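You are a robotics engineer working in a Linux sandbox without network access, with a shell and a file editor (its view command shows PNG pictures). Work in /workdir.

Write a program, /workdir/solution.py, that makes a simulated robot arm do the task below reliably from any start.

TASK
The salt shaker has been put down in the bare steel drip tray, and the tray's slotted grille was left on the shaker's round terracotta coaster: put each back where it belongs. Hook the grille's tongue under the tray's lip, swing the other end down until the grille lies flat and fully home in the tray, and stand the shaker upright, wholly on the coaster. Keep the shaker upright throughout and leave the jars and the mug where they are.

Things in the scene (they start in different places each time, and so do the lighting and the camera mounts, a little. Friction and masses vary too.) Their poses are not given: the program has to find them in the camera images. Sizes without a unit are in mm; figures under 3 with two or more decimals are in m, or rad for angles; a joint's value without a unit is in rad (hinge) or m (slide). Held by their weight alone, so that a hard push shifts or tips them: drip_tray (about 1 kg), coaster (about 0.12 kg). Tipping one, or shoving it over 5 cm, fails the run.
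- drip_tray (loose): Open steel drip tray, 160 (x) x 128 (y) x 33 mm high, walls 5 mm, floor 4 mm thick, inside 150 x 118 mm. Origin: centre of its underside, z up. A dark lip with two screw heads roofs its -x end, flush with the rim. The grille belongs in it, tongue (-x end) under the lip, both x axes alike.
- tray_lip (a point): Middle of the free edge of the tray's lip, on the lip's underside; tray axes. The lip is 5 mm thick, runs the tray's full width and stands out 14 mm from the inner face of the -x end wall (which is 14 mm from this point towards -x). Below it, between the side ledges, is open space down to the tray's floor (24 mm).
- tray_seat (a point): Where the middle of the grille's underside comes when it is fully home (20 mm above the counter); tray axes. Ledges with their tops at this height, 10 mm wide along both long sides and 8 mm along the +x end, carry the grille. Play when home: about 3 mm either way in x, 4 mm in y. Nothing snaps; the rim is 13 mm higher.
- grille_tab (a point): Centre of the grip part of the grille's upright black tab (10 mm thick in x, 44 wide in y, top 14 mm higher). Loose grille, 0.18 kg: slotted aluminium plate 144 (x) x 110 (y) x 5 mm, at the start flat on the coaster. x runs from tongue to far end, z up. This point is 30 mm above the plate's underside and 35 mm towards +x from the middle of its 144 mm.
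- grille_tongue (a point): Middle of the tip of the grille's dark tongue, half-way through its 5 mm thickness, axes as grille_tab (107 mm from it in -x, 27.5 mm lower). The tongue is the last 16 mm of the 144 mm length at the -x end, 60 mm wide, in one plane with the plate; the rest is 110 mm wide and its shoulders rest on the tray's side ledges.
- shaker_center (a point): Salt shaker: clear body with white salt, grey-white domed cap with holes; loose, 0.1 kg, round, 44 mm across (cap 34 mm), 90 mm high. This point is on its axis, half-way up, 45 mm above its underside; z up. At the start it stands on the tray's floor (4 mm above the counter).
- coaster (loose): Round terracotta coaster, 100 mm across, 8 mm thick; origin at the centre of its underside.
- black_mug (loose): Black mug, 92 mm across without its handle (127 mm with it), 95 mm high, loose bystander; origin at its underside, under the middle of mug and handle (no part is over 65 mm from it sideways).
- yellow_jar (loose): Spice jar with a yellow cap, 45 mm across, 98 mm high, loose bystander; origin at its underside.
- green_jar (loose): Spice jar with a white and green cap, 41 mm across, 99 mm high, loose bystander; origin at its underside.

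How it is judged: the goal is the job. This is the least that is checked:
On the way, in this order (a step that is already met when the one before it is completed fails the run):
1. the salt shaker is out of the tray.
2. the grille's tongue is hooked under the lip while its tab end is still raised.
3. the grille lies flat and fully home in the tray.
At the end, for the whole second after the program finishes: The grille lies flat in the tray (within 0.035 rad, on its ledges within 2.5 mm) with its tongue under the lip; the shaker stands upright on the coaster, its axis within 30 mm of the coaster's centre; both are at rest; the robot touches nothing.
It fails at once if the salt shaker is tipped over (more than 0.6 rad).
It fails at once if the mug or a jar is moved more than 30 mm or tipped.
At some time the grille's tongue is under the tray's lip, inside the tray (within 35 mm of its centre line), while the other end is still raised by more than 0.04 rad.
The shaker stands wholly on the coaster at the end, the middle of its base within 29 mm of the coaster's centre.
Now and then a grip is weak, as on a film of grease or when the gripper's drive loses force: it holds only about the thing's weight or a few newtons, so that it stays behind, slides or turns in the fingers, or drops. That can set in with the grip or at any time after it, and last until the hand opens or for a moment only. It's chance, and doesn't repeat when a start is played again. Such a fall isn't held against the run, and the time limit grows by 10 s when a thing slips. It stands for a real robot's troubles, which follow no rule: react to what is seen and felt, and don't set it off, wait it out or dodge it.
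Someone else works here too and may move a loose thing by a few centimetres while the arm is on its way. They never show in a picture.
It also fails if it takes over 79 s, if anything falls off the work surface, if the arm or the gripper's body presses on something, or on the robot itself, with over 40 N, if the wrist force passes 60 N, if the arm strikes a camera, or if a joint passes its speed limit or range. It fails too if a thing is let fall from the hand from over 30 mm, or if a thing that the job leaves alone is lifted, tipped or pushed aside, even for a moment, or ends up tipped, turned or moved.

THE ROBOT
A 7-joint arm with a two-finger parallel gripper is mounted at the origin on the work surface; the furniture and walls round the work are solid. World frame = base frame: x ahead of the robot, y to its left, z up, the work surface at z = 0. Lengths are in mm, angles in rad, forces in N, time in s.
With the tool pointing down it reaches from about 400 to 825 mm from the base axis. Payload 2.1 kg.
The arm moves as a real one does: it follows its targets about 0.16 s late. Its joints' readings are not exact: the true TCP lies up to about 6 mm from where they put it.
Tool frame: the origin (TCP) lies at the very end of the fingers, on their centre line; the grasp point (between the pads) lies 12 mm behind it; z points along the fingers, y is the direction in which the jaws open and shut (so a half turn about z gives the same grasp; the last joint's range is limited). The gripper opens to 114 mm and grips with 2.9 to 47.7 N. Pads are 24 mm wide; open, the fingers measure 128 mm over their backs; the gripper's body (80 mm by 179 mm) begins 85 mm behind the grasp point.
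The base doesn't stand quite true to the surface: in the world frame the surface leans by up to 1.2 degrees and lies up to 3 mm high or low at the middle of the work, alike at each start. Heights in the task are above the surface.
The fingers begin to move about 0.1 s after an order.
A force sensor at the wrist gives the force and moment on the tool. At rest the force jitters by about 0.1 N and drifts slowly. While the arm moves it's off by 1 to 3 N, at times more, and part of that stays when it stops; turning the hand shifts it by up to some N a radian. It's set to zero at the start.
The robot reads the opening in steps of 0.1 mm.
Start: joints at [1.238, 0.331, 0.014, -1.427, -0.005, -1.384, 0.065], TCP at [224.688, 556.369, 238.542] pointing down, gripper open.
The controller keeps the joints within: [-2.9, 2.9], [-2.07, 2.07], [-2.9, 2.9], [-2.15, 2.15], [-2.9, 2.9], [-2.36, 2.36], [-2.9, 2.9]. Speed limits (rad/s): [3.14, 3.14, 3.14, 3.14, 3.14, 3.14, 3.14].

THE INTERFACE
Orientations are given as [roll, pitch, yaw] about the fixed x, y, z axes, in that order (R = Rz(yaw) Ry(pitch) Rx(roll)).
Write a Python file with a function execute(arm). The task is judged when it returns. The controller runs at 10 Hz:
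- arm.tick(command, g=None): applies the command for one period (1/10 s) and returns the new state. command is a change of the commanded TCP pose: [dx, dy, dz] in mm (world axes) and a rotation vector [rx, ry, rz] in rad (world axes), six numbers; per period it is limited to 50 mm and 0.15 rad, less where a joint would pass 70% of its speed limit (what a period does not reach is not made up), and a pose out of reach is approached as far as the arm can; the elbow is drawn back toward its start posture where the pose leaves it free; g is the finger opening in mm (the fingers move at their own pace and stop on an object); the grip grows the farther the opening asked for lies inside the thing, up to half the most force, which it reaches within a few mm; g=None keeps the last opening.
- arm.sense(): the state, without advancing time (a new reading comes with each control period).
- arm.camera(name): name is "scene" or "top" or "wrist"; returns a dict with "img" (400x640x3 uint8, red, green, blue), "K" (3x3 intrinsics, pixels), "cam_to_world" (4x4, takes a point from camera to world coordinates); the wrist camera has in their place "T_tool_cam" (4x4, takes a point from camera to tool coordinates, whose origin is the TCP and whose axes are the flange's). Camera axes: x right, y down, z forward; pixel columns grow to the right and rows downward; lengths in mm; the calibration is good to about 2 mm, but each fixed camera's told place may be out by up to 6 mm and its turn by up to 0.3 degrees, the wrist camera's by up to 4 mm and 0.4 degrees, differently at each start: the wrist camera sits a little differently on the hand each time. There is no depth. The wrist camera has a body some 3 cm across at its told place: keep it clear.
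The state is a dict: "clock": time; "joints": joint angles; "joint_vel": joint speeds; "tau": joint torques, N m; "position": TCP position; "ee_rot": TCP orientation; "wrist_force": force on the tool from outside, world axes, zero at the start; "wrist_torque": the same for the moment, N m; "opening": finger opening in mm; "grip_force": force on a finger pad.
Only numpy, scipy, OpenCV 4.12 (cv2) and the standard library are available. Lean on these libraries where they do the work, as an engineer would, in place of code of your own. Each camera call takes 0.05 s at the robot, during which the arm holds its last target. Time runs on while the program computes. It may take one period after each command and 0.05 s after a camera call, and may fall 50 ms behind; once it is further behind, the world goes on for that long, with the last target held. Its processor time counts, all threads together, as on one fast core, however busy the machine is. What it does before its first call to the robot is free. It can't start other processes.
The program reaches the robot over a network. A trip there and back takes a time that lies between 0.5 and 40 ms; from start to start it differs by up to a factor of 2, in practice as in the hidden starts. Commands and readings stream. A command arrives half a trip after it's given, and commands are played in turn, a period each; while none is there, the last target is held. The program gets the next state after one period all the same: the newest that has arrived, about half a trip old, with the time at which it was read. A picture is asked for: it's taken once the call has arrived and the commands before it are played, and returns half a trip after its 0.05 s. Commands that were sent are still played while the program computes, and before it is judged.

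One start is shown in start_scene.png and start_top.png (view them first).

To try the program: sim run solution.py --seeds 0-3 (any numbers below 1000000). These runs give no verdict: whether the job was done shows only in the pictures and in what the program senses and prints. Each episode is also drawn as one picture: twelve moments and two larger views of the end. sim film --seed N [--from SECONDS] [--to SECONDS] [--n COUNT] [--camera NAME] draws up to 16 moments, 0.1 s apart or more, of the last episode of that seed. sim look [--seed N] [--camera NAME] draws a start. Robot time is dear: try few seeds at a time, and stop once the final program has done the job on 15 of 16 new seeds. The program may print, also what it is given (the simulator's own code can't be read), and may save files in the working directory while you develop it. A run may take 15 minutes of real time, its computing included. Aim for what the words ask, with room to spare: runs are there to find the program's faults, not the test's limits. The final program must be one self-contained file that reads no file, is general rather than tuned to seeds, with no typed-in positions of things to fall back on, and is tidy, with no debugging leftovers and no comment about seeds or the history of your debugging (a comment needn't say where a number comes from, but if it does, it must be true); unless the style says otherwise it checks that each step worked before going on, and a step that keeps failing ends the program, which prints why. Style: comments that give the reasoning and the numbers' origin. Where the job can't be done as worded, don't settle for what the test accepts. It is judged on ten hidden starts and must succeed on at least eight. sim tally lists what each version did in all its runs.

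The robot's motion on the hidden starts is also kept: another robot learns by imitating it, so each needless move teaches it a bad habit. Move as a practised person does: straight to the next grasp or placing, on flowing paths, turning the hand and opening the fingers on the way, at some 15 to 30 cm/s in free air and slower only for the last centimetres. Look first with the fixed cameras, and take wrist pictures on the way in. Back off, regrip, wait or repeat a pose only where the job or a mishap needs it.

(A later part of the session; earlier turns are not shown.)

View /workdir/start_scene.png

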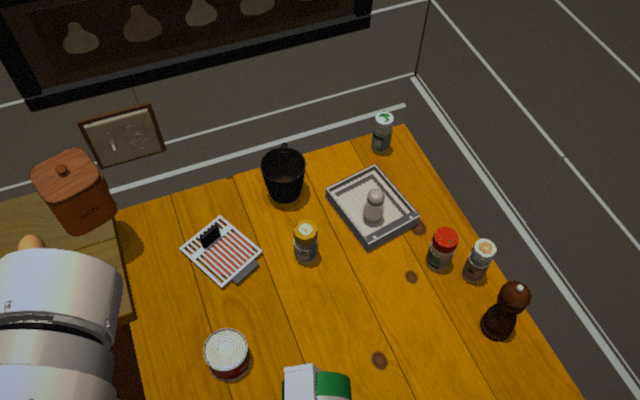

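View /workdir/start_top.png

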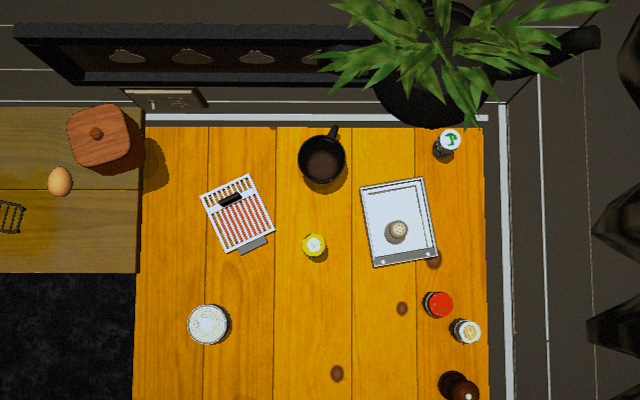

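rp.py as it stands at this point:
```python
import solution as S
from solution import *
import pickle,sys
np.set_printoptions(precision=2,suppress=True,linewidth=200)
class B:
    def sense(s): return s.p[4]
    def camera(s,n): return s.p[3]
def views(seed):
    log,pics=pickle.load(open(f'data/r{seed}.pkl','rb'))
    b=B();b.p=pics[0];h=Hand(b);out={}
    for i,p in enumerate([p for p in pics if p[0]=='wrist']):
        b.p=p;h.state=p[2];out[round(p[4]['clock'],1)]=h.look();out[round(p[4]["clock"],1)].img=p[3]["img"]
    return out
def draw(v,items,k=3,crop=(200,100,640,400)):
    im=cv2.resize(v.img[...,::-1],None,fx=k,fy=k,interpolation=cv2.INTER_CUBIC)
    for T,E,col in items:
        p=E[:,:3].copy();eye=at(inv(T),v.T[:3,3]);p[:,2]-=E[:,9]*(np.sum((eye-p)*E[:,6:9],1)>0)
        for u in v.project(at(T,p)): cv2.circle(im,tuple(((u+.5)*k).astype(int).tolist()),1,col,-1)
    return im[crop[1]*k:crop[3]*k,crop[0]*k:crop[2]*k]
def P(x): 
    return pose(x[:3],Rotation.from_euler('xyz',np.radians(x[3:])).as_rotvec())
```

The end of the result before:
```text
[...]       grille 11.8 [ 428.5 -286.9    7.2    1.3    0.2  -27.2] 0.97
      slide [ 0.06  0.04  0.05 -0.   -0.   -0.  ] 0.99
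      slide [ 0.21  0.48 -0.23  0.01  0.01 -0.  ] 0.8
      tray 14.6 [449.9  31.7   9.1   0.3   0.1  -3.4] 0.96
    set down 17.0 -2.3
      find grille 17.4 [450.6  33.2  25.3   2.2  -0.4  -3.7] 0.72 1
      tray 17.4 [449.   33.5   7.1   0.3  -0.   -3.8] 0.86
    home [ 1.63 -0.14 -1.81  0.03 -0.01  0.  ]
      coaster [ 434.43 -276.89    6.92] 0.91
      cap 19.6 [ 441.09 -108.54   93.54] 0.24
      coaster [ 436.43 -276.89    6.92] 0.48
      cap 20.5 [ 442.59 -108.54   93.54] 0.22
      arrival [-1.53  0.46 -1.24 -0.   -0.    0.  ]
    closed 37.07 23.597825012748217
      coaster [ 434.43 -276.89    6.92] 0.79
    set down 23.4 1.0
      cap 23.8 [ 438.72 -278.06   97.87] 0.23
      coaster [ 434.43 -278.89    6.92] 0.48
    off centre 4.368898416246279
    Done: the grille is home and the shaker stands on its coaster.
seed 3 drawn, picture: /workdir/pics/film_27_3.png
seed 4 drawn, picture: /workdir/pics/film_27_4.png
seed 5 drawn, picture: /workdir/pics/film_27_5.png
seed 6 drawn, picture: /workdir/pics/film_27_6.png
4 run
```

```bash
cd /workdir; cat > t10.py <<'E'
from rp import *
from scipy.optimize import least_squares
S.dbg=lambda *a:None
import re
def collect(seed):
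    log,pics=pickle.load(open(f'data/r{seed}.pkl','rb'))
    class A:
        def sense(s): return pics[0][2]
        def camera(s,n): return pics[0][3]
    j=Job(A());obs=[];V=views(seed);ts=list(V)
    op={round(p[4]['clock'],1):p[4]['opening'] for p in pics}
    tg=min(t for t in ts if op[t]<12)
    for name,E,T in (('T',TRAY_EDGES,j.tray),('G',GRILLE_OUTLINE,j.grille)):
        T0=None;o=[]
        order=[t for t in ts if t<=tg]
        if name=='G': order=order[::-1]
        for t in order:
            v=V[t];A_,s=fit(v,E,T,(30,30,10,.03,.03,.2),(14,7,3,2))
            if s<.75: continue
            if T0 is None: T0=T=A_
            p,n,off,found,seen=measure_edges(v,E,A_,2,'colour')
            uv=v.project(at(A_,p))+off[:,None]*n
            k=found&(abs(off)<1.8)
            o.append((v.T,v.K,p[k],E[k],n[k],uv[k],t))
        obs.append((name,T0,o))
    return obs
D={s:collect(s) for s in range(7)}
pickle.dump(D,open('data/bundle.pkl','wb'))
E
python3 t10.py; cat > t11.py <<'E'
from rp import *
from scipy.optimize import least_squares
D=pickle.load(open('data/bundle.pkl','rb'))
# globals: k1,k2,f, tray dhx,dhy,r(top round),bottom inset, grille dh, cam dx,dy,dz
def resid(g,x,obs,detail=False):
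    R=[];i=0;det=[]
    for name,T0,o in obs:
        T=T0@pose(x[i:i+3],x[i+3:i+6]*.01);i+=6
        for C,K,p,E,n,uv,t in o:
            C=pose(x[i:i+3])@C@pose(g[8:11]);R.append(x[i:i+3]/.8*.3*5);i+=3
            out=E[:,6:9];p=p.copy()
            if name=='T':
                eye=at(inv(T),C[:3,3]);a=np.arctan2(-np.sum((eye-p)*out,1),(eye-p)[:,2]);top=p[:,2]>1
                p+=out*(abs(out[:,0])*g[3]+abs(out[:,1])*g[4]+np.where(top,g[5]*np.tan(a),g[6]))[:,None]
            else: p+=out*g[7]
            q=at(inv(C)@T,p);m=q[:,:2]/q[:,2:];r2=(m**2).sum(1,keepdims=True)
            m=m*(1+g[0]*r2+g[1]*r2**2)*(1+g[2])
            r=np.sum((m*K[0,0]+K[:2,2]-uv)*n,1);R.append(r);det.append((name,t,round(r.std(),2)))
    return det if detail else np.concatenate(R)
N={s:sum(6+3*len(o) for _,_,o in D[s]) for s in D}
def solve(free,seeds):
    def un(z):
        g=np.zeros(11);g[free]=z[:len(free)];xs=[];i=len(free)
        for s in seeds: xs.append(z[i:i+N[s]]);i+=N[s]
        return g,xs
    def f(z):
        g,xs=un(z);return np.concatenate([resid(g,x,D[s]) for x,s in zip(xs,seeds)])
    import scipy.sparse as sp
    L=[len(resid(np.zeros(11),np.zeros(N[s]),D[s])) for s in seeds]
    Sp=sp.hstack([np.ones((sum(L),len(free))),sp.block_diag([np.ones((l,N[s])) for l,s in zip(L,seeds)])]) if free else sp.block_diag([np.ones((l,N[s])) for l,s in zip(L,seeds)])
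    r=least_squares(f,np.zeros(len(free)+sum(N[s] for s in seeds)),jac_sparsity=Sp,x_scale='jac',max_nfev=25)
    g,xs=un(r.x);print(seeds,free,np.round(g,4).tolist(),'rms %.3f'%r.fun.std())
    return g,xs
np.set_printoptions(precision=4)
al=list(D)
solve([],al);solve([0],al);solve([3,4,5,6,7],al)
g,xs=solve([0,3,4,5,6,7],al)
for s,x in zip(al,xs):
    i=0
    for name,T0,o in D[s]:
        print(s,name,fmt(T0@pose(x[i:i+3],x[i+3:i+6]*.01)));i+=6+3*len(o)
solve([0,1,2,3,4,5,6,7,8,9,10],al)
for s in al: solve([0,3,4,5,7],[s])
E
time python3 t11.py
```

```text
[0, 1, 2, 3, 4, 5, 6] [] [0.0, 0.0, 0.0, 0.0, 0.0, 0.0, 0.0, 0.0, 0.0, 0.0, 0.0] rms 0.645
[0, 1, 2, 3, 4, 5, 6] [0] [-0.0085, 0.0, 0.0, 0.0, 0.0, 0.0, 0.0, 0.0, 0.0, 0.0, 0.0] rms 0.633
[0, 1, 2, 3, 4, 5, 6] [3, 4, 5, 6, 7] [0.0, 0.0, 0.0, -0.0575, 0.5462, -3.2691, -0.6902, -0.3878, 0.0, 0.0, 0.0] rms 0.580
[0, 1, 2, 3, 4, 5, 6] [0, 3, 4, 5, 6, 7] [-0.0101, 0.0, 0.0, -0.3313, 0.4013, -2.2096, -0.5563, -0.4286, 0.0, 0.0, 0.0] rms 0.563
0 T [451.3  32.    8.9   1.4   0.8 -15.9]
0 G [ 433.7 -262.7    8.1    1.3   -0.4   21.4]
1 T [ 401.7 -286.9    2.6    1.4   -0.1   16.3]
1 G [439.3  55.6  17.    1.8   0.3  -9. ]
2 T [440.6  31.4   9.    1.1   0.7 -13.5]
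2 G [ 417.4 -274.8    5.3    6.     2.2   -3.6]
3 T [ 391.  -286.7    2.8    1.1    0.3    3.5]
3 G [429.2  28.2  16.4  -0.   -0.5  -3.4]
4 T [ 410.6 -277.3    2.5    1.5   -0.    15.6]
4 G [463.1  44.5  16.6   1.6  -0.1  -1.6]
5 T [ 388.6 -289.3    1.6    1.2    0.5   -6.8]
5 G [464.4  49.4  16.3   1.5  -0.   -3.3]
6 T [448.6  34.5  10.3   1.5   0.7  -3.6]
6 G [ 428.7 -287.1    8.9    1.3    0.7  -27.3]
[0, 1, 2, 3, 4, 5, 6] [0, 1, 2, 3, 4, 5, 6, 7, 8, 9, 10] [0.0189, -0.0331, 0.0027, -0.5042, 0.2273, -0.798, -0.7851, -0.4531, 1.2538, -0.1632, 0.3469] rms 0.537
[0] [0, 3, 4, 5, 7] [-0.0013, 0.0, 0.0, -0.4735, 0.2289, -5.5753, 0.0, -0.0446, 0.0, 0.0, 0.0] rms 0.291
[1] [0, 3, 4, 5, 7] [0.0041, 0.0, 0.0, -0.3748, 0.5932, -4.34, 0.0, -0.7601, 0.0, 0.0, 0.0] rms 0.338
[2] [0, 3, 4, 5, 7] [-0.0512, 0.0, 0.0, -1.2501, -0.1179, 0.212, 0.0, -0.5051, 0.0, 0.0, 0.0] rms 0.829
[3] [0, 3, 4, 5, 7] [-0.0294, 0.0, 0.0, -0.3574, 0.4761, -3.7967, 0.0, -0.9457, 0.0, 0.0, 0.0] rms 0.732
[4] [0, 3, 4, 5, 7] [-0.0044, 0.0, 0.0, -0.1979, 0.5393, -3.7982, 0.0, -0.6732, 0.0, 0.0, 0.0] rms 0.363
[5] [0, 3, 4, 5, 7] [0.0015, 0.0, 0.0, 0.2764, 0.9422, -9.1872, 0.0, -0.4131, 0.0, 0.0, 0.0] rms 0.267
[6] [0, 3, 4, 5, 7] [-0.0028, 0.0, 0.0, -0.1265, 0.5598, -5.4686, 0.0, 0.0775, 0.0, 0.0, 0.0] rms 0.268

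real	0m50.127s
user	0m50.251s
sys	0m0.210s
```

```bash
cd /workdir; python3 - <<'E'
s=open('t11.py').read()
s=s[:s.index('al=list(D)')]+"al=[0,1,4,5,6]\nsolve([3,4,5,6,7],al);solve([3,4,5,6,7,8,9,10],al)\n"
open('t11.py','w').write(s)
E
python3 t11.py; cat > t12.py <<'E'
from rp import *
S.dbg=lambda *a:None
def models(dx,dy,top,gh):
    TE=edge_points(box_sides(-80-dx,80+dx,-64-dy,64+dy,top),4)
    G=GRILLE_EDGES.copy();G[:,:2]/=.994;n=len(GRILLE_OUTLINE);G[:n,:3]+=gh*G[:n,6:9]
    return TE,G[:n],G
data={s:(views(s),pickle.load(open(f'data/r{s}.pkl','rb'))) for s in range(7)}
for par in ((0,0,33,0),(-.4,.4,30,-.4),(-.3,.5,28.5,-.4)):
  TE,GO,GE=models(*par);print(par)
  for seed,(V,(log,pics)) in data.items():
    class A:
        def sense(s): return pics[0][2]
        def camera(s,n): return pics[0][3]
    j=Job(A());op={round(p[4]['clock'],1):p[4]['opening'] for p in pics}
    cl=[t for t in V if op[t]<12];tg=cl[-3];th=cl[-1]
    T=j.tray;zs=[]
    for t in V:
        if t>8: break
        A_,s=fit(V[t],TE,T,(30,30,6,.01,.01,.2),(14,7,3,2))
        if s>.7:T=A_;zs.append((round(T[2,3],1),round(s,2)))
    G=j.grille
    G,s=track(V[tg],GRILLE_SHAPE,GO,G,(30,30,8,.02,.02,.2));G,s=fit(V[tg],GE,G,(30,30,8,.02,.02,.2),(2,2))
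    H=inv(V[tg].tool)@G;v=V[th];v.hide(v.tool@H,GRILLE_SOLIDS)
    T2,s=fit(v,TE,T,TRAY_SETTLED,(14,7,3,2))
    L=[st for c,g,st in log if th<st['clock']<th+3 and st['opening']<11];z=min(L,key=lambda st:st['position'][2])
    print(seed,zs,fmt(T)[3:],'hover',fmt(T2)[2:],round(s,2),'G',fmt(G)[2:],'seat',fmt(inv(T2)@tool_pose(z)@H))
E
python3 t12.py | sed 's/np.float64//g'
```

```text
[0, 1, 4, 5, 6] [3, 4, 5, 6, 7] [0.0, 0.0, 0.0, -0.0372, 0.5987, -3.2088, -0.703, -0.2154, 0.0, 0.0, 0.0] rms 0.323
[0, 1, 4, 5, 6] [3, 4, 5, 6, 7, 8, 9, 10] [0.0, 0.0, 0.0, -0.0813, 0.558, -3.0558, -0.7157, -0.2591, 1.2021, 0.5323, -1.7341] rms 0.307
(0, 0, 33, 0)
0 [((4.3), (1.0)), ((5.2), (1.0)), ((5.1), (0.99)), ((5.7), (1.0)), ((7.0), (0.97))] [  0.5   0.5 -15.8] hover [  6.3   0.6   0.4 -15.8] 0.99 G [ 5.5  1.5 -1.2 21.5] seat [ 0.2  0.2 17.6 -0.1 -0.  -0. ]
1 [((0.5), (0.86)), ((2.1), (0.91)), ((0.7), (0.84)), ((-1.4), (1.0))] [ 0.8 -1.4 16.7] hover [-1.2  1.  -1.4 16.3] 0.93 G [13.   1.4 -0.  -8.9] seat [-0.2 -0.2 19.5 -0.1  0.1  0. ]
2 [((5.4), (1.01)), ((6.3), (0.99)), ((6.0), (0.95)), ((5.1), (1.0)), ((5.2), (1.0))] [  0.7   0.2 -13.4] hover [  5.2   0.8   0.2 -13.5] 1.0 G [ 5.3  1.5  0.3 -3.7] seat [ 0.1  0.7 18.6 -0.1 -0.1 -0.4]
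3 [((0.1), (0.99)), ((1.7), (1.0)), ((0.6), (0.9)), ((-1.8), (0.83))] [ 0.3 -0.9  4. ] hover [-1.2  0.4 -0.9  4. ] 0.92 G [12.3  1.2 -0.1 -3.5] seat [-0.2  0.2 18.8  0.1  0.4  0.1]
4 [((-0.0), (0.99)), ((1.4), (0.98)), ((-0.3), (0.95)), ((-2.8), (1.0))] [ 1.4 -0.8 15.8] hover [-2.2  1.4 -0.8 15.7] 0.99 G [12.6  1.3 -0.1 -1.6] seat [-0.6  0.3 19.8 -0.1  0.2  0.3]
5 [((-2.5), (0.98)), ((0.1), (0.9)), ((-0.3), (0.97)), ((-2.2), (0.73))] [-0.   0.1 -6.6] hover [-2.4  0.1  0.1 -6.5] 1.0 G [11.7  1.2  0.3 -3.2] seat [ 0.2  0.6 18.4 -0.  -0.1 -0. ]
6 [((6.4), (1.0)), ((7.1), (0.96)), ((6.9), (0.77)), ((9.1), (0.79)), ((7.4), (0.95))] [ 0.1  0.4 -3.6] hover [ 8.1  0.2  0.5 -3.4] 0.96 G [  5.9   1.2   0.4 -27.2] seat [ 0.9  0.8 17.6  0.1 -0.6 -0. ]
(-0.4, 0.4, 30, -0.4)
0 [((8.3), (1.0)), ((8.4), (1.01)), ((8.5), (0.99)), ((7.8), (1.0)), ((8.3), (0.97))] [  1.3   1.  -15.8] hover [  8.2   1.2   1.  -15.8] 1.0 G [ 6.8  1.4 -1.4 21.4] seat [ 1.1 -0.4 16.9 -0.8 -0.8 -0. ]
1 [((2.1), (1.0)), ((3.0), (1.0)), ((3.1), (0.92)), ((2.1), (1.0))] [ 1.3 -0.4 16.5] hover [ 1.9  1.3 -0.4 16.4] 1.01 G [14.7  1.6 -0.6 -9. ] seat [ 0.1 -0.9 18.1 -0.2 -1.4 -0.1]
2 [((9.2), (1.0)), ((8.9), (1.01)), ((9.1), (0.96)), ((7.9), (1.0)), ((8.0), (1.0))] [  0.9   0.7 -13.4] hover [  7.8   0.9   0.7 -13.3] 1.0 G [ 7.   1.6 -0.3 -3.8] seat [ 0.7  0.  17.8 -0.1 -1.2 -0.6]
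3 [((3.0), (1.0)), ((3.8), (1.0)), ((2.9), (0.94)), ((1.7), (0.83))] [ 1.  -0.1  3.6] hover [ 2.5  1.  -0.   3.9] 0.97 G [13.8  1.3 -0.5 -3.5] seat [-0.1 -0.3 16.5 -0.3 -0.8  0.3]
4 [((2.7), (1.0)), ((3.7), (0.99)), ((2.4), (0.98)), ((0.6), (1.0))] [ 1.5  0.2 15.8] hover [ 1.1  1.5  0.2 15.8] 1.0 G [14.   1.3 -0.4 -1.6] seat [-0.5 -0.3 17.9 -0.2 -1.1  0.3]
5 [((0.2), (0.98)), ((2.2), (1.01)), ((1.5), (0.98)), ((0.2), (0.76))] [ 0.9  0.5 -6.8] hover [ 0.6  1.   0.5 -6.7] 0.97 G [13.5  1.3 -0.3 -3.3] seat [ 0.8  0.  17.2 -0.7 -1.   0.1]
6 [((10.0), (1.01)), ((10.3), (1.01)), ((9.3), (0.75)), ((10.4), (0.81)), ((9.5), (0.95))] [ 0.8  0.6 -3.6] hover [10.   0.9  0.6 -3.5] 1.0 G [  7.3   1.1   0.  -27.3] seat [ 2.   0.1 17.2 -0.7 -1.1  0. ]
(-0.3, 0.5, 28.5, -0.4)
0 [((9.6), (1.0)), ((9.5), (1.01)), ((9.7), (1.0)), ((9.1), (1.0)), ((9.9), (0.97))] [  1.3   1.1 -15.8] hover [  9.9   1.2   1.  -15.8] 0.97 G [ 6.8  1.4 -1.4 21.4] seat [ 0.9 -0.5 15.3 -0.8 -0.9 -0. ]
1 [((3.3), (1.0)), ((4.0), (1.0)), ((4.3), (0.92)), ((4.0), (1.0))] [ 1.3 -0.4 16.5] hover [ 3.4  1.3 -0.4 16.4] 1.01 G [14.7  1.6 -0.6 -9. ] seat [-0.  -0.9 16.6 -0.2 -1.4 -0.1]
2 [((10.5), (1.0)), ((10.0), (1.01)), ((10.3), (0.96)), ((9.5), (1.0)), ((9.5), (1.0))] [  1.    0.7 -13.4] hover [  9.2   0.9   0.7 -13.3] 1.0 G [ 7.   1.6 -0.3 -3.8] seat [ 0.7 -0.  16.4 -0.1 -1.2 -0.6]
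3 [((4.1), (1.0)), ((4.9), (1.01)), ((4.1), (0.94)), ((3.1), (0.83))] [1.  0.1 3.5] hover [4.1 1.1 0.1 3.9] 0.99 G [13.8  1.3 -0.5 -3.5] seat [-0.3 -0.4 15.  -0.4 -0.9  0.3]
4 [((3.7), (1.0)), ((4.8), (0.99)), ((3.6), (0.98)), ((2.1), (1.01))] [ 1.5  0.3 15.8] hover [ 2.6  1.5  0.3 15.8] 1.0 G [14.   1.3 -0.4 -1.6] seat [-0.6 -0.4 16.4 -0.1 -1.2  0.3]
5 [((1.5), (0.98)), ((3.3), (1.01)), ((2.7), (0.96)), ((1.5), (0.77))] [ 1.   0.5 -6.8] hover [ 1.9  1.   0.5 -6.7] 0.97 G [13.5  1.3 -0.3 -3.3] seat [ 0.8 -0.  15.8 -0.8 -1.1  0.1]
6 [((11.3), (1.01)), ((11.4), (1.01)), ((10.5), (0.75)), ((11.6), (0.82)), ((11.3), (0.95))] [ 0.8  0.6 -3.6] hover [11.3  0.9  0.6 -3.5] 1.0 G [  7.3   1.1   0.  -27.3] seat [ 2.   0.1 15.8 -0.7 -1.1  0. ]
```

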